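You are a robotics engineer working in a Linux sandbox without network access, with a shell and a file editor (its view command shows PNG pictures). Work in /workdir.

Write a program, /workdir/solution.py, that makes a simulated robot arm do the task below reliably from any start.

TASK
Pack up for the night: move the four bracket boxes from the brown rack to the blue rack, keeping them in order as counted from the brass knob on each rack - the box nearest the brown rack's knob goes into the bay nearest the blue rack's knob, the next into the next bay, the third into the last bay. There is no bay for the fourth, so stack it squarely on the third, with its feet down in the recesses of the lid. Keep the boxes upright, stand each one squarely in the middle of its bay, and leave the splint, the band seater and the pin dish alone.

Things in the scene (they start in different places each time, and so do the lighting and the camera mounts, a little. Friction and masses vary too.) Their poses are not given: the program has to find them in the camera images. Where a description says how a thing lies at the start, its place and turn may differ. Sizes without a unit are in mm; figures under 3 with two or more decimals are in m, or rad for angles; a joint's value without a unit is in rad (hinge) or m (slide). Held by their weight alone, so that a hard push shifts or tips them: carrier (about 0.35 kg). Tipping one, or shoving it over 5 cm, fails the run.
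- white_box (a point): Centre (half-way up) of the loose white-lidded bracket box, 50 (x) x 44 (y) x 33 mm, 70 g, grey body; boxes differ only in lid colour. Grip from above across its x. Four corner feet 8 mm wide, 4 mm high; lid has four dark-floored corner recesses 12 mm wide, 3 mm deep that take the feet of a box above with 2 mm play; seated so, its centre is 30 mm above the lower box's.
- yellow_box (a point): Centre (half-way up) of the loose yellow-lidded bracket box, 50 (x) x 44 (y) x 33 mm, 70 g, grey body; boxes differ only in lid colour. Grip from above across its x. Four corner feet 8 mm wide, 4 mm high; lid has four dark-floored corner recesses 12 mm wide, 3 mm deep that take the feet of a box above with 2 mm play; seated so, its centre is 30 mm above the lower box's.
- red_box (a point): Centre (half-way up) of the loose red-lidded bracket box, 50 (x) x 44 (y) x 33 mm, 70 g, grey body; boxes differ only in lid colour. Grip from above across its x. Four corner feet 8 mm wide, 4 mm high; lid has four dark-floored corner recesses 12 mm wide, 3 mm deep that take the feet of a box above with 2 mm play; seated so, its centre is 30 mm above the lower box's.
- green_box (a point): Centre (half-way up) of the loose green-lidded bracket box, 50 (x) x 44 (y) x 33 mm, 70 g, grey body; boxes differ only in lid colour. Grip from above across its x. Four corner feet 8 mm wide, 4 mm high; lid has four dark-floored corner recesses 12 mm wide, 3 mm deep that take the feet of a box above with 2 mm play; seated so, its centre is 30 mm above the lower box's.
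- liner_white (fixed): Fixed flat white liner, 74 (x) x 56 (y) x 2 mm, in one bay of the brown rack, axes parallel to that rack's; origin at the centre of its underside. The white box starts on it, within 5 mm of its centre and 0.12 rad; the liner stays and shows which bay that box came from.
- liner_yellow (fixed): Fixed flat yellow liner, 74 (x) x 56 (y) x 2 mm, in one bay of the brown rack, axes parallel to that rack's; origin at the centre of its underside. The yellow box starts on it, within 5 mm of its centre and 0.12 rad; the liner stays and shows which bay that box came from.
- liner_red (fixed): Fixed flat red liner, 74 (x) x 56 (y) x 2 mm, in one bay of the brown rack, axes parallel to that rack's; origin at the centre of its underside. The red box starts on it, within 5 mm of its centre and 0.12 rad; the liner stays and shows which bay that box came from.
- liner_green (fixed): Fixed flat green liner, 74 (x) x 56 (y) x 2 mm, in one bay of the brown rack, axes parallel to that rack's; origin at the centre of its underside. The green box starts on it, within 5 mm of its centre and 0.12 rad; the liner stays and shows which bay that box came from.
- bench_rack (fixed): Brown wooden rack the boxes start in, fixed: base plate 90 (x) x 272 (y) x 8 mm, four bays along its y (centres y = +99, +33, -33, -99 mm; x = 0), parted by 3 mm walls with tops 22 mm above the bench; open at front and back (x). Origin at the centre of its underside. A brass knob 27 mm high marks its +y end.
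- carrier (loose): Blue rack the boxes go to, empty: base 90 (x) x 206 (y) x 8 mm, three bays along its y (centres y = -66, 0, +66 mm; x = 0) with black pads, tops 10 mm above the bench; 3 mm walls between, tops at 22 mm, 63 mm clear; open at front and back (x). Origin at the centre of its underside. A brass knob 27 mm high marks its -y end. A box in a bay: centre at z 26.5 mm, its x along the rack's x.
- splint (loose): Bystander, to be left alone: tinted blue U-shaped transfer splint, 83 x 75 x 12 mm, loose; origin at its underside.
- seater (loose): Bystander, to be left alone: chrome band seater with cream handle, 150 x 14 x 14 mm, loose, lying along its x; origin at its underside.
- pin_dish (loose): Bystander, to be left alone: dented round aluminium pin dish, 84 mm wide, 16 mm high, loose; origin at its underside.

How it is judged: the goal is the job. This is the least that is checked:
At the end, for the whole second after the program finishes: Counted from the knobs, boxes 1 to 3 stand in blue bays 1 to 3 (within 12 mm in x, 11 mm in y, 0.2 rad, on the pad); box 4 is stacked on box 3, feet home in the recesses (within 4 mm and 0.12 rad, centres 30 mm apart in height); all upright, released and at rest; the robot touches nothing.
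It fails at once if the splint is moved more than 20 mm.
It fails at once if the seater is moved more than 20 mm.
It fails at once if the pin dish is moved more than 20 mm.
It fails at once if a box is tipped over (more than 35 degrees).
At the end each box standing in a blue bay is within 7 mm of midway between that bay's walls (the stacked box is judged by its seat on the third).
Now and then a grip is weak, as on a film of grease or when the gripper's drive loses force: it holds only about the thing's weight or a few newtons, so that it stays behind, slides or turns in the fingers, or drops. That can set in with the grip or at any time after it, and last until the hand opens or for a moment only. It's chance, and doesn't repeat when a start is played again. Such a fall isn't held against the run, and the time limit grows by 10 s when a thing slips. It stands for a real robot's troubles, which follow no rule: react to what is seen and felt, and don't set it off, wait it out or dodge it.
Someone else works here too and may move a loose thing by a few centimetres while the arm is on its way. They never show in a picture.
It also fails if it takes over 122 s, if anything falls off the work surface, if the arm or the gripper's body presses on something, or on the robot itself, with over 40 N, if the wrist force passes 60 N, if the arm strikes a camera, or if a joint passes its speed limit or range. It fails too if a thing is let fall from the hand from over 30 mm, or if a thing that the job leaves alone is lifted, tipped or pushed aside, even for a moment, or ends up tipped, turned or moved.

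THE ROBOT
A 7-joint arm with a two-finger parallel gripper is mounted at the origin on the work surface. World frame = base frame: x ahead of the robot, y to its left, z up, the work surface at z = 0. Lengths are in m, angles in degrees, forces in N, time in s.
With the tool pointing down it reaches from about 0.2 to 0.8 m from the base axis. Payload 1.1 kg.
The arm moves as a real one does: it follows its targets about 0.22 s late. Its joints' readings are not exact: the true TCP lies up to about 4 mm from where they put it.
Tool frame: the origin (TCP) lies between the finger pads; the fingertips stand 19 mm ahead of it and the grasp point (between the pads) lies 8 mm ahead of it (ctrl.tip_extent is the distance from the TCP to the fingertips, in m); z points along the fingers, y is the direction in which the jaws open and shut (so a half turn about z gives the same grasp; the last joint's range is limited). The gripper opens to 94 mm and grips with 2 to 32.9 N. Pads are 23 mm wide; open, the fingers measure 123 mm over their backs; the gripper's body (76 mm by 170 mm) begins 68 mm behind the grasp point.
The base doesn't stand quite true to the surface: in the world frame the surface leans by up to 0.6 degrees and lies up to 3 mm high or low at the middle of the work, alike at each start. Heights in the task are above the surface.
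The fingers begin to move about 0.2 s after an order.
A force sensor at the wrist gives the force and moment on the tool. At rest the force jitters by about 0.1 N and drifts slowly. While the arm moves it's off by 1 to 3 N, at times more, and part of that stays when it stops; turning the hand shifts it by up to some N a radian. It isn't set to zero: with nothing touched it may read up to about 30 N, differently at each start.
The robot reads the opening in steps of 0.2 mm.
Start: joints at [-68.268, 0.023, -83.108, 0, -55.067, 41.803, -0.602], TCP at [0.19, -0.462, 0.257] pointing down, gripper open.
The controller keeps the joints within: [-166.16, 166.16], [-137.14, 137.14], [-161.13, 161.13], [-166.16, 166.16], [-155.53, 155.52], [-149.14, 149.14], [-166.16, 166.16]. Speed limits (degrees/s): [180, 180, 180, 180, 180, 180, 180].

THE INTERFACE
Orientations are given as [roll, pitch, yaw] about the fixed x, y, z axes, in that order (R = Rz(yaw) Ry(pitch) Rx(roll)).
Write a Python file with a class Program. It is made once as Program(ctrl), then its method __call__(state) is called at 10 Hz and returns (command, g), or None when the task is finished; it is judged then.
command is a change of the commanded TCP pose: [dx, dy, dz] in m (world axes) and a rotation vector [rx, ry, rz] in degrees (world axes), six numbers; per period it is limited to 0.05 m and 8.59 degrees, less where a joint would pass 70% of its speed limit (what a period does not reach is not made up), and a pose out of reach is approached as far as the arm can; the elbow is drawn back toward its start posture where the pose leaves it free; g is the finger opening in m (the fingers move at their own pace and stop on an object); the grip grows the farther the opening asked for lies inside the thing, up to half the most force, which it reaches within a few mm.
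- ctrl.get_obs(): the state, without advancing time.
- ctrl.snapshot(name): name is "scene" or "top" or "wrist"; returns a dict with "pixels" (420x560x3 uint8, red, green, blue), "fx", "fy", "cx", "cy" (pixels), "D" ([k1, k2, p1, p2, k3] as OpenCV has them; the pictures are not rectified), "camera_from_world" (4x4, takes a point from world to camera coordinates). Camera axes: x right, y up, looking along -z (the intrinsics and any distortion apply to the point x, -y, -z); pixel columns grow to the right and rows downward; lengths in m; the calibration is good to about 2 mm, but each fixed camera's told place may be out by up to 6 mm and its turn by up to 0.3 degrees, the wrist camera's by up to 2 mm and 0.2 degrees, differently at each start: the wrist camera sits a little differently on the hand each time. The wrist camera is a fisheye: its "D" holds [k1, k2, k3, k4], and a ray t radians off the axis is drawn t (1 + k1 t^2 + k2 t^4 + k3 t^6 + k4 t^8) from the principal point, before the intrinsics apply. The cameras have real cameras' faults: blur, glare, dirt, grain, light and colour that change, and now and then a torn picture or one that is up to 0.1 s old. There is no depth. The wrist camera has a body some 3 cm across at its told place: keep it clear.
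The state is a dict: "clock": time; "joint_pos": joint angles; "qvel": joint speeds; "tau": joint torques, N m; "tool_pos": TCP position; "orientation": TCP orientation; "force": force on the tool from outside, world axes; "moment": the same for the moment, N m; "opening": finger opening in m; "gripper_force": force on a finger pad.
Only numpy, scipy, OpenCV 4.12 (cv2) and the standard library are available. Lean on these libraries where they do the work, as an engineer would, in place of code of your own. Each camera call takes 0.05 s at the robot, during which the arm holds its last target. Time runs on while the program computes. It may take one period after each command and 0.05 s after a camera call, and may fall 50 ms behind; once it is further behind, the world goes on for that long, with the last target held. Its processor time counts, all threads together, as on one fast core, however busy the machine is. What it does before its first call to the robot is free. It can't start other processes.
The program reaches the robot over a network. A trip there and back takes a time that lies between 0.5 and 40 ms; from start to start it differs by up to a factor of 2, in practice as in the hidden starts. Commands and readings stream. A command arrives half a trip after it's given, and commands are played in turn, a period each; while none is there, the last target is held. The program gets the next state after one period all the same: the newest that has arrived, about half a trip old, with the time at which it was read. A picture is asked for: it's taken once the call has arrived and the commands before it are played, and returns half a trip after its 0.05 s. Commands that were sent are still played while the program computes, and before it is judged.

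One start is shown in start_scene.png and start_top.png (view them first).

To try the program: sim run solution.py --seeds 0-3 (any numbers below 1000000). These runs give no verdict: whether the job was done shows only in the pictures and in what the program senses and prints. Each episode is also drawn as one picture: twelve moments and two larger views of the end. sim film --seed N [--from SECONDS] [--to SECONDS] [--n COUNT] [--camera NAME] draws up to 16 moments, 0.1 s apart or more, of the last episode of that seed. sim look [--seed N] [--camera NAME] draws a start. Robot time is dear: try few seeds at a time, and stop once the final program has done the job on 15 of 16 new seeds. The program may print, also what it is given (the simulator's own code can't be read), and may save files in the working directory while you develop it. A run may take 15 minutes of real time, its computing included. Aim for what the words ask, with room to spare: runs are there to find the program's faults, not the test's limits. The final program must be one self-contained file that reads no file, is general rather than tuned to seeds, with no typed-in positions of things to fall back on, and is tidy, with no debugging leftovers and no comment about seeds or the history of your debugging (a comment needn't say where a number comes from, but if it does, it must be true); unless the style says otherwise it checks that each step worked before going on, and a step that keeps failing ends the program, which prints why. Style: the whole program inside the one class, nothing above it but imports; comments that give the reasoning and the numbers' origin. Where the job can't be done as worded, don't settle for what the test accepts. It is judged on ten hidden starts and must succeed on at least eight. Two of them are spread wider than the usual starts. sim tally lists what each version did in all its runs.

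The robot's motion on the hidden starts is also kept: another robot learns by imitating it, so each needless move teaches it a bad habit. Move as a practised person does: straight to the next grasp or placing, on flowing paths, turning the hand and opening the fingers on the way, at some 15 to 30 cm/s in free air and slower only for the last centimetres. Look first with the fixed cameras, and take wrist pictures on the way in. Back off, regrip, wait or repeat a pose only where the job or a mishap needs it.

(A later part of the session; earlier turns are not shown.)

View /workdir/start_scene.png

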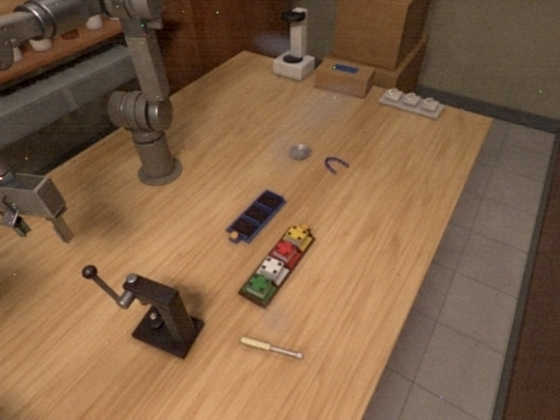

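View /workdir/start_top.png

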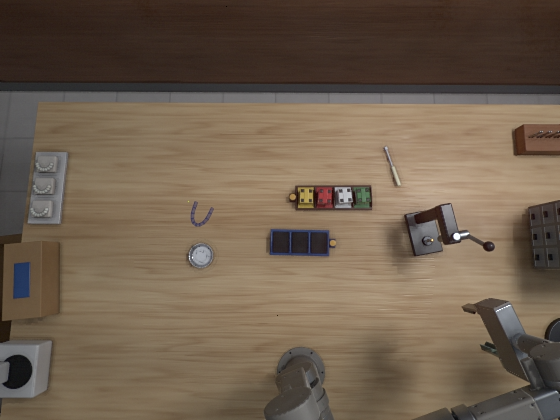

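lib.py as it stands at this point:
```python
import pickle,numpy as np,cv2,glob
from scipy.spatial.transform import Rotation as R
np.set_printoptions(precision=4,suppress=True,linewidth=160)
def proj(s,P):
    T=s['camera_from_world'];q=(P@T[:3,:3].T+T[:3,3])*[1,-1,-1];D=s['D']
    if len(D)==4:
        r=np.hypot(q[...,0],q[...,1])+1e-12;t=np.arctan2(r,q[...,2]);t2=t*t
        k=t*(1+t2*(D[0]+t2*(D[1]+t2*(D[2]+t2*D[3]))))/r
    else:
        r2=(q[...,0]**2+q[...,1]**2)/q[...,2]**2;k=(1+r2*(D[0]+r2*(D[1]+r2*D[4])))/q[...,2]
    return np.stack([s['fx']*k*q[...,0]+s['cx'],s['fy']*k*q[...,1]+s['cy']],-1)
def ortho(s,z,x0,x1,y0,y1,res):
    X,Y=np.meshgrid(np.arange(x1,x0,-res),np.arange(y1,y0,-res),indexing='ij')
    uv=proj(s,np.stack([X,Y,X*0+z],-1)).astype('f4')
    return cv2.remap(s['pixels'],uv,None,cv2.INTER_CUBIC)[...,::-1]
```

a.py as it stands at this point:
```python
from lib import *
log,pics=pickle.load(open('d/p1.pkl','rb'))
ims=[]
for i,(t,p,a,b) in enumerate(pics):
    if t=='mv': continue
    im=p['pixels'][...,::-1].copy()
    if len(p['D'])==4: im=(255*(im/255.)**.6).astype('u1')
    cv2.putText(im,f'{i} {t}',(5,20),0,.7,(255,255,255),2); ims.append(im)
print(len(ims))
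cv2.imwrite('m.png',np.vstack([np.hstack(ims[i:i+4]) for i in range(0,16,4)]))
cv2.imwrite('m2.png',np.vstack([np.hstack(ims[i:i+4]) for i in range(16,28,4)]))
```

```bash
cd /workdir; cat > a.py <<'E'
from lib import *
log,pics=pickle.load(open('d/p1.pkl','rb'))
for st,p,g in log[0:190]:
    if st['clock']>19: break
    print(f"{st['clock']:.3f}",np.round(p*[1e3,1e3,1e3,1],1),np.round(st['tool_pos']*1e3,1),np.round(st['orientation'],1),np.round(st['force'],1),g,round(st['opening']*1e3,1),round(st['gripper_force'],1))
print(log[100][0]['joint_pos'],log[180][0]['joint_pos'])
M=np.array([[0,-0.9532,-0.3024,-0.0828],[-1,0,0,.0117],[0,.3024,-.9532,-.1339],[0,0,0,1]])
for t,p,a,b in pics[:16]:
    print(t,a['clock'],b['clock'],a['tool_pos'],b['tool_pos'],(np.linalg.inv(p['camera_from_world'])@np.linalg.inv(M))[:3,3])
g=lambda im:(255*(im/255.)**.6).astype('u1')
cv2.imwrite('m.png',g(np.vstack([ortho(pics[4][1],.043,.49,.64,-.12,.22,.0002),ortho(pics[22][1],.01,.33,.48,-.05,.29,.0002)[:,:1700]])))
E
python3 a.py
```

View /workdir/m.png

```text
0.000 [ 191.3 -458.7  256.6  112.2] [ 189.9 -462.1  256.7] [180.   -0.1 112.3] [ 0.7 -4.4 -2. ] 0.094 94.1 0.0
0.083 [ 195.2 -449.4  256.3  112. ] [ 189.9 -462.1  256.7] [180.   -0.1 112.3] [ 0.6 -4.4 -2.1] 0.094 94.1 0.0
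0.183 [ 201.3 -434.8  256.   111.6] [ 189.9 -462.1  256.7] [180.   -0.1 112.3] [ 0.9 -4.4 -2.1] 0.094 94.1 0.0
0.283 [ 209.2 -416.1  255.5  111. ] [ 190.5 -461.   257.9] [180.    0.1 112. ] [ 0.7 -5.2 -1.6] 0.094 94.1 0.0
0.383 [ 218.4 -394.1  254.9  110.4] [ 193.5 -453.2  257.8] [180.    0.1 111.7] [-0.2 -5.3 -1.9] 0.094 94.1 0.0
0.483 [ 228.6 -369.8  254.3  109.8] [ 199.  -440.2  257.3] [180.    0.1 111.4] [ 0.7 -4.1 -1.6] 0.094 94.1 0.0
0.583 [ 239.4 -344.1  253.7  109. ] [ 206.4 -423.5  257.1] [180.   0. 111.] [ 0.8 -3.1 -1.5] 0.094 94.1 0.0
0.683 [ 250.4 -318.   253.   108.3] [ 215.1 -403.7  256.9] [180.    0.1 110.5] [ 0.4 -4.3 -2.9] 0.094 94.1 0.0
0.783 [ 261.2 -292.3  252.3  107.6] [ 224.8 -381.2  256.5] [180.    0.1 109.8] [ 0.6 -4.7 -2.9] 0.094 94.1 0.0
0.883 [ 271.5 -267.9  251.7  106.9] [ 235.2 -356.9  256. ] [180.    0.1 109.1] [-0.  -4.8 -2. ] 0.094 94.1 0.0
0.983 [ 280.7 -246.   251.2  106.3] [ 246.  -331.7  255.5] [180.    0.1 108.4] [ 1.  -5.  -2.1] 0.094 94.1 0.0
1.083 [ 288.5 -227.3  250.7  105.8] [ 256.7 -306.4  254.8] [180.    0.1 107.7] [-0.7 -4.3 -1.5] 0.094 94.1 0.0
1.183 [ 294.6 -212.7  250.3  105.4] [ 266.9 -282.1  254.2] [179.9   0.1 107.1] [-0.7 -4.8 -2.7] 0.094 94.1 0.0
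1.283 [ 298.6 -203.3  250.1  105.1] [ 276.3 -259.6  253.5] [179.9   0.1 106.5] [ 0.8 -4.  -1.6] 0.094 94.1 0.0
1.383 [ 300. -200.  250.  105.] [ 284.4 -239.8  253. ] [179.9   0.1 106. ] [ 1.3 -3.9 -1.5] 0.094 94.1 0.0
1.483 [ 301.8 -197.6  249.3  105. ] [ 291.  -223.7  252.5] [179.9   0.1 105.6] [ 0.9 -4.  -1.6] 0.08 94.1 0.0
1.583 [ 307.  -190.8  247.5  104.8] [ 295.5 -212.2  252.1] [179.9   0.1 105.3] [ 0.1 -3.7 -2.6] 0.08 94.1 0.0
1.683 [ 315.2 -180.   244.5  104.6] [ 298.6 -205.1  251.6] [179.9   0.1 105.2] [ 0.1 -4.5 -2. ] 0.08 94.1 0.0
1.783 [ 326.1 -165.8  240.6  104.3] [ 301.6 -199.8  250.6] [179.9   0.1 105. ] [-0.3 -4.6 -1.7] 0.08 87.0 0.0
1.883 [ 339.2 -148.7  235.9  104. ] [ 305.8 -193.1  249.4] [179.9   0.1 104.7] [-0.3 -4.4 -1.1] 0.08 80.8 0.0
1.983 [ 354.2 -129.   230.6  103.6] [ 311.9 -183.3  248. ] [179.9   0.1 104.5] [-0.3 -4.9 -1.7] 0.08 80.2 0.0
2.083 [ 370.7 -107.4  224.6  103.2] [ 320.9 -170.8  245.6] [179.9   0.1 104.2] [ 0.9 -4.2 -1.8] 0.08 80.0 0.0
2.183 [388.4 -84.4 218.3 102.7] [ 332.9 -155.9  241.7] [179.8   0.1 103.9] [ 0.9 -4.1 -2.2] 0.08 80.0 0.0
2.283 [406.7 -60.3 211.7 102.2] [ 346.4 -138.1  236. ] [179.9   0.1 103.5] [ 1.3 -4.6 -0.7] 0.08 80.0 0.0
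2.383 [425.5 -35.8 205.  101.8] [ 360.3 -117.7  227.9] [-179.8   -0.1  103.1] [ 0.4 -4.6 -1.4] 0.08 80.0 0.0
2.483 [444.3 -11.2 198.3 101.3] [375.9 -95.9 220.3] [-179.6   -0.2  102.7] [ 0.9 -4.8 -2.7] 0.08 80.0 0.0
2.583 [462.6  12.9 191.7 100.8] [393.7 -73.3 214.2] [-179.6   -0.2  102.2] [ 0.5 -3.7 -2.1] 0.08 80.0 0.0
2.683 [480.3  35.9 185.4 100.3] [412.  -49.8 207.9] [-179.6   -0.1  101.8] [ 0.1 -5.8 -1. ] 0.08 80.0 0.0
2.783 [496.8  57.5 179.4  99.9] [430.8 -25.9 201.5] [-179.7   -0.1  101.3] [ 0.  -4.6 -0. ] 0.08 80.0 0.0
2.883 [511.8  77.2 174.1  99.5] [449.8  -2.1 195.1] [-179.8   -0.   100.9] [-0.3 -4.1 -1.7] 0.08 80.0 0.0
2.983 [524.9  94.3 169.4  99.2] [467.4  21.2 188.8] [-179.8   -0.   100.5] [-0.7 -4.9 -2.3] 0.08 80.0 0.0
3.083 [535.8 108.5 165.5  98.9] [484.1  43.3 182.8] [-179.8   -0.   100.1] [-0.2 -4.9 -3.1] 0.08 80.0 0.0
3.183 [544.  119.3 162.5  98.7] [499.4  63.7 177.3] [-179.8   -0.    99.7] [ 0.1 -5.  -2.3] 0.08 80.0 0.0
3.283 [549.2 126.1 160.7  98.5] [513.1  82.1 172.2] [-179.7   -0.    99.4] [ 0.6 -4.3 -2.6] 0.08 80.0 0.0
3.383 [551.  128.5 160.   98.5] [524.6  97.7 167.9] [-179.7   -0.    99.1] [ 0.1 -5.7 -2.5] 0.08 80.0 0.0
3.483 [551.  128.5 160.   98.5] [533.8 110.2 164.4] [-179.7    0.    98.9] [ 0.5 -4.6 -2.5] 0.08 80.0 0.0
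3.583 [551.  128.5 160.   98.5] [541.1 119.1 162.4] [-179.8    0.    98.7] [-0.2 -4.9 -3. ] 0.08 80.0 0.0
3.683 [551.  128.5 160.   98.5] [546.2 124.2 161.5] [-179.9   -0.    98.6] [-0.1 -4.7 -2.7] 0.08 80.0 0.0
3.783 [551.  128.5 160.   98.5] [548.6 126.5 161.2] [-179.9   -0.    98.6] [ 0.1 -4.5 -2. ] 0.08 80.0 0.0
3.883 [551.  128.5 160.   98.5] [549.9 127.4 161.1] [-180.    -0.    98.5] [-0.1 -4.9 -2.1] 0.08 80.0 0.0
3.983 [551.  128.5 156.3  98.5] [550.5 127.7 161.1] [-180.    -0.    98.5] [-0.2 -4.7 -1.9] 0.08 80.0 0.0
4.167 [551.  128.5 147.   98.5] [550.9 128.  160.9] [180.   -0.   98.5] [-0.3 -4.8 -2.1] 0.08 80.0 0.0
4.267 [551.  128.5 135.   98.5] [551.1 128.1 160.6] [-180.    -0.    98.5] [-0.1 -4.9 -1.9] 0.08 80.0 0.0
4.442 [551.  128.5 123.   98.5] [554.2 128.8 157.3] [179.6  -0.   98.5] [ 0.  -5.  -1.4] 0.08 80.0 0.0
4.542 [551.  128.5 113.7  98.5] [553.6 128.7 150.9] [179.7  -0.   98.5] [ 0.5 -4.8 -1. ] 0.08 80.0 0.0
4.725 [551.  128.5 110.   98.5] [551.5 128.2 132.4] [-180.    -0.    98.5] [ 0.2 -5.1 -1.7] 0.08 80.0 0.0
4.825 [551.  128.5 110.   98.5] [551.2 128.2 125.3] [-180.    -0.    98.5] [ 0.1 -4.6 -2.2] 0.08 80.0 0.0
5.008 [551.  128.5 110.   98.5] [551.  128.1 114.8] [-180.    -0.    98.5] [-0.4 -4.9 -1.9] 0.08 80.0 0.0
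5.108 [551.  128.5 110.   98.5] [551.  128.1 112.4] [-180.    -0.    98.5] [ 0.  -4.8 -1.9] 0.08 80.0 0.0
5.208 [551.  128.5 110.   98.5] [551.2 128.1 111.6] [180.   -0.   98.5] [ 0.  -4.8 -1.8] 0.08 80.0 0.0
5.308 [551.  128.5 110.   98.5] [551.3 128.2 111.4] [180.   -0.   98.5] [-0.2 -4.7 -1.8] 0.08 80.0 0.0
5.408 [551.  128.5 107.4  98.5] [551.3 128.2 111.2] [180.   -0.   98.5] [-0.1 -4.9 -1.9] 0.08 80.0 0.0
5.592 [551.  128.5 100.9  98.5] [551.2 128.2 111. ] [180.   -0.   98.5] [-0.  -4.7 -1.8] 0.08 80.0 0.0
5.692 [551.  128.5  92.5  98.5] [551.2 128.2 110.5] [180.   -0.   98.5] [-0.2 -4.9 -1.8] 0.08 80.0 0.0
5.792 [551.  128.5  84.1  98.5] [551.4 128.2 108.2] [179.9  -0.   98.5] [-0.1 -4.7 -1.9] 0.08 80.0 0.0
5.892 [551.  128.5  77.6  98.5] [551.5 128.2 103.3] [179.9  -0.   98.5] [-0.3 -4.8 -2.2] 0.08 80.0 0.0
5.992 [551.  128.5  75.   98.5] [551.2 128.2  96.1] [180.   -0.   98.5] [-0.8 -5.4 -1.8] 0.08 80.0 0.0
6.092 [551.  128.5  75.   98.5] [551.  128.1  88.4] [-180.    -0.    98.5] [ 0.  -4.5 -1.8] 0.08 80.0 0.0
6.192 [551.  128.5  75.   98.5] [550.7 128.1  82. ] [-179.9    0.    98.5] [-0.1 -4.2 -2.1] 0.08 80.0 0.0
6.292 [551.  128.5  75.   98.5] [550.7 128.   78.2] [-179.9    0.    98.5] [ 0.1 -4.9 -2.2] 0.08 80.0 0.0
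6.392 [551.  128.5  75.   98.5] [551.  128.1  76.8] [-180.    -0.    98.5] [-0.2 -4.7 -1.9] 0.08 80.0 0.0
6.492 [551.  128.5  75.   98.5] [551.2 128.2  76.4] [180.   -0.   98.5] [-0.1 -4.9 -2.1] 0.08 80.0 0.0
6.592 [551.  128.5  73.5  98.5] [551.3 128.2  76.2] [180.   -0.   98.5] [-0.  -4.8 -1.9] 0.08 80.0 0.0
6.767 [551.  128.5  69.5  98.5] [551.2 128.2  76. ] [180.   -0.   98.5] [-0.1 -4.9 -1.8] 0.08 80.0 0.0
6.867 [551.  128.5  63.9  98.5] [551.2 128.1  75.7] [180.   -0.   98.5] [ 0.1 -4.7 -1.8] 0.08 80.0 0.0
6.967 [551.  128.5  57.5  98.5] [551.4 128.2  74.3] [180.   -0.   98.5] [-0.3 -4.6 -1.3] 0.08 80.0 0.0
7.067 [551.  128.5  51.1  98.5] [551.4 128.2  71.2] [180.   -0.   98.5] [ 0.2 -5.1 -1.8] 0.08 80.0 0.0
7.167 [551.  128.5  45.5  98.5] [551.3 128.2  66.5] [180.   -0.   98.5] [-0.4 -4.3 -1.9] 0.08 80.0 0.0
7.267 [551.  128.5  41.5  98.5] [551.1 128.1  60.7] [-180.    -0.    98.5] [-0.  -5.4 -2. ] 0.08 80.0 0.0
7.367 [551.  128.5  40.   98.5] [551.  128.1  54.6] [-180.    -0.    98.5] [-0.6 -5.1 -1.5] 0.08 80.0 0.0
7.467 [551.  128.5  40.   98.5] [550.9 128.1  49.1] [-180.    -0.    98.5] [ 0.2 -5.2 -1.3] 0.08 80.0 0.0
7.567 [551.  128.5  40.   98.5] [550.9 128.1  44.8] [-179.9   -0.    98.5] [-0.4 -5.1 -2.2] 0.08 80.0 0.0
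7.667 [551.  128.5  40.   98.5] [550.9 128.1  42.5] [-180.    -0.    98.5] [-0.1 -5.4 -2. ] 0.08 80.0 0.0
7.767 [551.  128.5  40.   98.5] [551.1 128.1  41.5] [-180.    -0.    98.5] [-0.  -5.  -1.6] 0.08 80.0 0.0
7.867 [551.  128.5  40.   98.5] [551.2 128.2  41.3] [180.   -0.   98.5] [-0.1 -4.8 -1.8] 0.08 80.0 0.0
7.967 [551.  128.5  40.   98.5] [551.2 128.2  41.1] [180.   -0.   98.5] [ 0.1 -4.9 -1.8] 0.035 80.0 0.0
8.150 [551.  128.5  40.   98.5] [551.2 128.2  41. ] [180.   -0.   98.5] [-0.  -4.9 -1.7] 0.035 80.0 0.0
8.250 [551.  128.5  40.   98.5] [551.2 128.1  40.9] [180.   -0.   98.5] [-0.  -4.9 -1.8] 0.035 80.0 0.0
8.350 [551.  128.5  40.   98.5] [551.2 128.2  40.9] [180.   -0.   98.5] [-0.  -4.9 -1.8] 0.035 73.2 0.0
8.450 [551.  128.5  40.   98.5] [551.4 128.2  40.9] [180.   -0.   98.5] [ 0.3 -4.8 -1.7] 0.035 54.7 0.2
8.550 [551.  128.5  40.   98.5] [551.3 128.2  40.9] [180.   -0.   98.5] [ 0.1 -4.8 -1.5] 0.035 50.0 16.4
8.650 [551.  128.5  40.   98.5] [551.3 128.2  40.9] [180.   -0.   98.5] [ 0.1 -4.8 -1.6] 0.035 50.0 16.4
8.750 [551.  128.5  40.   98.5] [551.4 128.2  40.9] [180.   -0.   98.5] [ 0.2 -4.9 -1.5] 0.035 50.0 16.4
8.850 [551.  128.5  40.   98.5] [551.3 128.2  40.9] [180.   -0.   98.5] [ 0.2 -4.8 -1.6] 0.035 50.0 16.4
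8.950 [551.  128.5  40.   98.5] [551.3 128.2  40.9] [180.   -0.   98.5] [ 0.2 -4.8 -1.5] 0.035 50.0 16.4
9.050 [551.  128.5  40.   98.5] [551.4 128.2  40.9] [180.   -0.   98.5] [ 0.1 -4.9 -1.5] 0.035 50.0 16.4
9.150 [551.  128.5  40.   98.5] [551.3 128.2  40.9] [180.   -0.   98.5] [ 0.2 -4.8 -1.5] 0.035 50.0 16.4
9.250 [551.  128.5  43.9  98.5] [551.4 128.2  40.9] [180.   -0.   98.5] [ 0.2 -4.8 -1.6] 0.035 50.0 16.4
9.433 [551.  128.5  54.1  98.5] [551.4 128.2  40.9] [180.   -0.   98.5] [ 0.2 -4.8 -1.5] 0.035 50.0 16.4
9.533 [551.  128.5  68.5  98.5] [551.3 128.2  40.9] [180.   -0.   98.5] [ 0.1 -4.9 -1.6] 0.035 50.0 16.4
9.633 [551.  128.5  85.   98.5] [550.4 128.   40.9] [-179.9    0.    98.5] [ 1.  -4.7  0.5] 0.035 50.0 16.4
9.733 [551.  128.5 101.5  98.5] [545.3 126.8  44.1] [-179.     0.1   98.5] [-0.3 -5.1 -3.8] 0.035 50.0 16.4
9.833 [551.  128.5 115.9  98.5] [546.9 127.2  57.8] [-179.2    0.    98.5] [ 0.3 -5.1 -2.9] 0.035 50.0 16.4
9.933 [551.  128.5 126.1  98.5] [549.8 127.8  76.2] [-179.7    0.    98.5] [ 0.4 -4.7 -3.3] 0.035 50.0 16.4
10.033 [551.  128.5 130.   98.5] [551.1 128.1  93.8] [-179.9   -0.    98.5] [ 0.3 -5.2 -3. ] 0.035 50.0 16.4
10.133 [551.  128.5 130.   98.5] [551.6 128.2 108.9] [179.9  -0.   98.5] [ 0.5 -5.  -2.4] 0.035 50.0 16.4
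10.233 [551.  128.5 130.   98.5] [551.8 128.3 120.1] [179.9  -0.   98.5] [ 0.1 -5.  -1.5] 0.035 50.0 16.4
10.333 [551.  128.5 130.   98.5] [551.7 128.3 126.4] [179.9  -0.   98.5] [ 0.4 -5.2 -2.7] 0.035 50.0 16.4
10.433 [551.  128.5 130.   98.5] [551.2 128.2 128.8] [180.   -0.   98.5] [-0.  -4.8 -2.5] 0.035 50.0 16.4
10.533 [551.  128.5 130.   98.5] [550.9 128.1 129.5] [-180.    -0.    98.5] [ 0.1 -4.9 -3.1] 0.035 50.0 16.4
10.633 [548.6 129.7 130.   98.3] [550.9 128.1 130. ] [-179.9   -0.    98.5] [ 0.1 -4.8 -3.2] 0.035 50.0 16.4
10.817 [541.8 133.1 130.   97.9] [551.  128.1 130.5] [-180.    -0.    98.5] [-0.1 -4.7 -3. ] 0.035 50.0 16.4
10.917 [531.6 138.2 130.   97.1] [550.9 128.2 131.1] [180.   -0.   98.4] [ 0.3 -5.1 -3. ] 0.035 50.0 16.4
11.092 [518.5 144.6 130.   96.2] [548.7 131.5 135. ] [179.6  -0.   98.1] [-0.2 -5.3 -2.4] 0.035 50.0 16.4
11.192 [503.5 152.1 130.   95.2] [543.6 133.5 133.7] [179.7  -0.   97.8] [-0.1 -4.8 -2.4] 0.035 50.0 16.4
11.375 [487.4 160.1 130.   94.1] [526.9 140.4 131.7] [180.   -0.   96.8] [-0.1 -4.6 -2.5] 0.035 50.0 16.4
11.475 [470.8 168.4 130.   92.9] [519.4 144.4 131.6] [179.9  -0.   96.2] [ 0.6 -5.4 -3.6] 0.035 50.0 16.4
11.658 [454.7 176.4 130.   91.8] [498.2 154.6 131.3] [-180.    -0.    94.9] [-1.1 -5.6 -2.9] 0.035 50.0 16.4
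11.758 [439.7 183.9 130.   90.8] [489.  159.6 131.4] [179.9  -0.   94.1] [ 0.7 -5.6 -2.4] 0.035 50.0 16.4
11.942 [426.6 190.3 130.   89.9] [466.1 170.6 131.3] [-180.    -0.    92.6] [-0.4 -5.3 -2.5] 0.035 50.0 16.4
12.042 [416.4 195.4 130.   89.1] [456.8 175.6 131.3] [179.9  -0.   91.9] [ 0.6 -5.  -2.9] 0.035 50.0 16.4
12.217 [409.6 198.8 130.   88.7] [437.2 185.  131.2] [-180.    -0.    90.6] [-0.4 -4.8 -2.1] 0.035 50.0 16.4
12.317 [407.2 200.  130.   88.5] [429.2 189.2 131.2] [180.  -0.  90.] [-0.2 -5.4 -3.3] 0.035 50.0 16.4
12.500 [407.2 200.  130.   88.5] [415.5 195.7 131. ] [-180.    -0.    89.1] [-1.3 -4.9 -2.1] 0.035 50.0 16.4
12.600 [407.2 200.  130.   88.5] [411.7 197.7 131. ] [180.   -0.   88.9] [-0.7 -4.7 -2.5] 0.035 50.0 16.4
12.700 [407.2 200.  130.   88.5] [409.2 198.9 130.9] [180.   -0.   88.7] [-0.9 -5.1 -2.2] 0.035 50.0 16.4
12.800 [407.2 200.  130.   88.5] [408.1 199.4 130.8] [-180.    -0.    88.6] [-0.6 -5.1 -2.8] 0.035 50.0 16.4
12.900 [407.2 200.  130.   88.5] [407.7 199.5 130.8] [-180.    -0.    88.5] [-0.3 -5.  -2.8] 0.035 50.0 16.4
13.000 [407.2 200.  125.9  88.5] [407.5 199.6 130.7] [-180.    -0.    88.5] [-0.5 -5.3 -2.8] 0.035 50.0 16.4
13.342 [407.2 200.  115.7  88.5] [407.3 199.6 130.8] [-180.    -0.    88.5] [-0.5 -5.  -2.8] 0.035 50.0 16.4
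13.442 [407.2 200.  102.5  88.5] [406.9 199.4 130.3] [-179.9    0.    88.5] [-0.9 -5.4 -2.8] 0.035 50.0 16.4
13.542 [407.2 200.   89.3  88.5] [406.4 199.2 127.9] [-180.    -0.    88.5] [-1.1 -5.2 -2.6] 0.035 50.0 16.4
13.642 [407.2 200.   79.1  88.5] [407.7 199.8 122.1] [179.7  -0.2  88.5] [-0.3 -5.  -2.6] 0.035 50.0 16.4
13.742 [407.2 200.   75.   88.5] [407.8 199.9 110.6] [179.7  -0.1  88.5] [ 0.  -5.5 -2.1] 0.035 50.0 16.4
13.842 [407.2 200.   75.   88.5] [407.2 199.6  97.3] [179.9  -0.   88.5] [-0.3 -5.2 -3.8] 0.035 50.0 16.4
13.942 [407.2 200.   75.   88.5] [406.8 199.4  86.4] [-179.9    0.    88.5] [-0.9 -4.8 -3.2] 0.035 50.0 16.4
14.042 [407.2 200.   75.   88.5] [406.7 199.3  80. ] [-179.9    0.    88.5] [-0.6 -5.4 -2.7] 0.035 50.0 16.4
14.142 [407.2 200.   75.   88.5] [407.  199.5  77.6] [-179.9    0.    88.5] [-0.7 -5.  -2.8] 0.035 50.0 16.4
14.242 [407.2 200.   75.   88.5] [407.4 199.7  76.8] [180.   -0.   88.5] [-0.7 -5.  -2.6] 0.035 50.0 16.4
14.342 [407.2 200.   72.9  88.5] [407.5 199.7  76.5] [180.   -0.   88.5] [-0.8 -5.  -2.7] 0.035 50.0 16.4
14.525 [407.2 200.   68.   88.5] [407.4 199.7  76.1] [180.   -0.   88.5] [-0.9 -5.  -2.8] 0.035 50.0 16.4
14.625 [407.2 200.   62.   88.5] [407.4 199.7  75.6] [180.   -0.   88.5] [-0.7 -4.9 -2.7] 0.035 50.0 16.4
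14.725 [407.2 200.   57.1  88.5] [407.6 199.8  73.8] [179.9  -0.   88.5] [-0.8 -5.1 -2.5] 0.035 50.0 16.4
14.825 [407.2 200.   55.   88.5] [407.6 199.8  70.1] [180.   -0.   88.5] [-0.5 -5.4 -2.6] 0.035 50.0 16.4
14.925 [407.2 200.   55.   88.5] [407.3 199.7  65.1] [-180.    -0.    88.5] [-0.7 -5.4 -2.9] 0.035 50.0 16.4
15.025 [407.2 200.   55.   88.5] [407.1 199.5  60.5] [-180.     0.    88.5] [-0.6 -5.7 -2.9] 0.035 50.0 16.4
15.125 [407.2 200.   55.   88.5] [407.  199.5  57.6] [-179.9    0.    88.5] [-0.8 -5.3 -2.9] 0.035 50.0 16.4
15.225 [407.2 200.   55.   88.5] [407.1 199.6  56.5] [-180.     0.    88.5] [-0.7 -5.1 -3. ] 0.035 50.0 16.4
15.325 [407.2 200.   55.   88.5] [407.3 199.7  56.2] [-180.    -0.    88.5] [-0.6 -5.1 -2.9] 0.035 50.0 16.4
15.425 [407.2 200.   53.8  88.5] [407.4 199.7  56.1] [180.   -0.   88.5] [-0.6 -5.2 -2.7] 0.035 50.0 16.4
15.608 [407.2 200.   52.6  88.5] [407.4 199.7  55.9] [180.   -0.   88.5] [-0.6 -5.1 -2.8] 0.035 50.0 16.4
15.708 [407.2 200.   51.4  88.5] [407.4 199.7  55.7] [180.   -0.   88.5] [-0.9 -5.1 -2.9] 0.035 50.0 16.4
15.808 [407.2 200.   50.2  88.5] [407.4 199.7  54.9] [180.   -0.   88.5] [-0.6 -4.9 -3. ] 0.035 50.0 16.4
15.908 [407.2 200.   49.   88.5] [407.3 199.7  53.9] [180.   -0.   88.5] [-0.7 -5.  -2.9] 0.035 50.0 16.4
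16.008 [407.2 200.   47.8  88.5] [407.3 199.6  52.7] [-180.    -0.    88.5] [-0.7 -5.4 -2.8] 0.035 50.0 16.4
16.108 [407.2 200.   46.6  88.5] [407.3 199.6  51.5] [-180.    -0.    88.5] [-1.  -5.5 -2.9] 0.035 50.0 16.4
16.208 [407.2 200.   45.4  88.5] [407.3 199.6  50.3] [-180.    -0.    88.5] [-0.9 -5.1 -2.9] 0.035 50.0 16.4
16.308 [407.2 200.   44.2  88.5] [407.3 199.6  49.2] [-180.    -0.    88.5] [-0.6 -4.8 -2.8] 0.035 50.0 16.4
16.408 [407.2 200.   43.   88.5] [407.3 199.6  48. ] [-180.    -0.    88.5] [-0.7 -5.1 -2.8] 0.035 50.0 16.4
16.508 [407.2 200.   41.8  88.5] [407.3 199.6  46.8] [-180.    -0.    88.5] [-0.9 -5.3 -3. ] 0.035 50.0 16.4
16.608 [407.2 200.   40.6  88.5] [407.3 199.6  45.6] [-180.    -0.    88.5] [-0.6 -5.2 -2.8] 0.035 50.0 16.4
16.708 [407.2 200.   39.4  88.5] [407.3 199.6  44.4] [-180.    -0.    88.5] [-0.8 -5.  -2.9] 0.035 50.0 16.4
16.808 [407.2 200.   38.2  88.5] [407.3 199.6  43.2] [-180.    -0.    88.5] [-0.8 -4.9 -2.8] 0.035 50.0 16.4
16.908 [407.2 200.   37.   88.5] [407.3 199.6  42. ] [-180.    -0.    88.5] [-0.5 -5.2 -2.9] 0.035 50.0 16.4
17.008 [407.2 200.   37.   88.5] [407.4 199.7  41.5] [-180.    -0.    88.5] [-2.9 -5.1  7.1] 0.035 50.0 16.4
17.108 [407.2 200.   37.   88.5] [407.4 199.7  41.4] [-180.    -0.    88.5] [-4.6 -5.4 13.2] 0.035 50.0 16.4
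17.208 [407.2 200.   37.   88.5] [407.4 199.8  41.4] [-180.     0.    88.5] [-5.8 -5.3 17.2] 0.035 50.0 16.4
17.308 [407.2 200.   37.   88.5] [407.4 199.8  41.3] [-180.     0.    88.5] [-6.2 -5.5 18.5] 0.035 50.0 16.4
17.408 [407.2 200.   37.   88.5] [407.4 199.8  41.3] [-180.     0.    88.5] [-6.6 -5.6 19. ] 0.035 50.0 16.4
17.508 [407.2 200.   37.   88.5] [407.4 199.8  41.3] [-180.     0.    88.5] [-6.6 -5.6 19.1] 0.075 50.0 16.4
17.692 [407.2 200.   37.   88.5] [407.4 199.8  41.3] [-180.     0.    88.5] [-6.7 -5.6 19.2] 0.075 50.0 16.4
17.792 [407.2 200.   37.   88.5] [407.4 199.8  41.3] [-180.     0.    88.5] [-6.8 -5.7 19.3] 0.075 50.0 16.4
17.892 [407.2 200.   37.   88.5] [408.9 200.1  39.7] [179.7  -0.1  88.5] [-0.  -4.9 -2. ] 0.075 56.9 0.0
17.992 [407.2 200.   37.   88.5] [407.8 199.5  37.9] [179.9   0.   88.5] [-0.9 -5.1 -2.1] 0.075 71.8 0.0
18.092 [407.2 200.   37.   88.5] [407.6 199.4  37.5] [180.    0.   88.5] [-0.6 -5.2 -1.9] 0.075 74.6 0.0
18.192 [407.2 200.   37.   88.5] [407.6 199.4  37.5] [180.    0.   88.5] [-0.7 -5.1 -1.9] 0.075 75.0 0.0
18.292 [407.2 200.   37.   88.5] [407.6 199.4  37.5] [180.    0.   88.5] [-0.7 -5.1 -1.9] 0.075 75.0 0.0
18.392 [407.2 200.   37.   88.5] [407.6 199.4  37.5] [180.    0.   88.5] [-0.6 -5.1 -2.1] 0.075 75.0 0.0
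18.492 [407.2 200.   37.   88.5] [407.6 199.4  37.5] [180.    0.   88.5] [-0.7 -5.  -1.9] 0.075 75.0 0.0
18.592 [407.2 200.   41.7  88.5] [407.6 199.4  37.5] [180.    0.   88.5] [-0.7 -5.  -1.9] 0.075 75.0 0.0
18.767 [407.2 200.   53.3  88.5] [407.6 199.4  37.5] [180.    0.   88.5] [-0.6 -4.9 -1.8] 0.075 75.0 0.0
18.867 [407.2 200.   68.5  88.5] [407.1 199.2  37.5] [-179.9    0.1   88.5] [-0.5 -5.1 -1.5] 0.075 75.0 0.0
18.967 [407.2 200.   83.7  88.5] [405.6 198.5  38.1] [-179.7    0.2   88.5] [-0.3 -4.7 -2.3] 0.075 75.0 0.0
[ 12.5526  13.9446 -84.0642   0.0056 -46.9014  35.1465  94.0538] [  25.4433   -2.4194 -104.6218   -0.0456  -50.78     27.0672  116.9431]
h160 3.9833 4.0667 [0.5505 0.1277 0.1611] [0.5507 0.1279 0.161 ] [0.5506 0.1278 0.1611]
mv 4.2667 4.3417 [0.5511 0.1281 0.1606] [0.5517 0.1282 0.1598] [0.5512 0.1281 0.1603]
mv 4.5417 4.625 [0.5536 0.1287 0.1509] [0.5528 0.1285 0.1427] [0.5533 0.1286 0.1479]
mv 4.825 4.9083 [0.5512 0.1282 0.1253] [0.5513 0.1282 0.1199] [0.5513 0.1282 0.1231]
h110 5.4083 5.4917 [0.5513 0.1282 0.1112] [0.5512 0.1282 0.1111] [0.5512 0.1282 0.1111]
h75 6.5917 6.6667 [0.5513 0.1282 0.0762] [0.5512 0.1282 0.0761] [0.5512 0.1282 0.0762]
h40 7.9667 8.05 [0.5512 0.1282 0.0411] [0.5512 0.1282 0.041 ] [0.5512 0.1282 0.0411]
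closed 9.25 9.3333 [0.5514 0.1282 0.0409] [0.5513 0.1282 0.0409] [0.5513 0.1282 0.0409]
lift 10.6333 10.7167 [0.5509 0.1281 0.13  ] [0.5509 0.1281 0.1302] [0.5509 0.1281 0.1301]
mv 10.9167 10.9917 [0.5509 0.1282 0.1311] [0.5506 0.1293 0.1328] [0.5508 0.1286 0.1316]
mv 11.1917 11.275 [0.5436 0.1335 0.1337] [0.5364 0.1363 0.1323] [0.541  0.1345 0.1331]
mv 11.475 11.5583 [0.5194 0.1444 0.1316] [0.5101 0.1489 0.1313] [0.5161 0.1461 0.1315]
mv 11.7583 11.8417 [0.489  0.1596 0.1314] [0.4787 0.1646 0.1312] [0.4852 0.1615 0.1313]
mv 12.0417 12.1167 [0.4568 0.1756 0.1313] [0.4483 0.1797 0.1311] [0.4532 0.1774 0.1312]
mv 12.3167 12.4 [0.4292 0.1892 0.1312] [0.4224 0.1925 0.131 ] [0.4265 0.1906 0.1311]
over130 13.0 13.0833 [0.4075 0.1996 0.1307] [0.4074 0.1996 0.1307] [0.4074 0.1996 0.1307]
```

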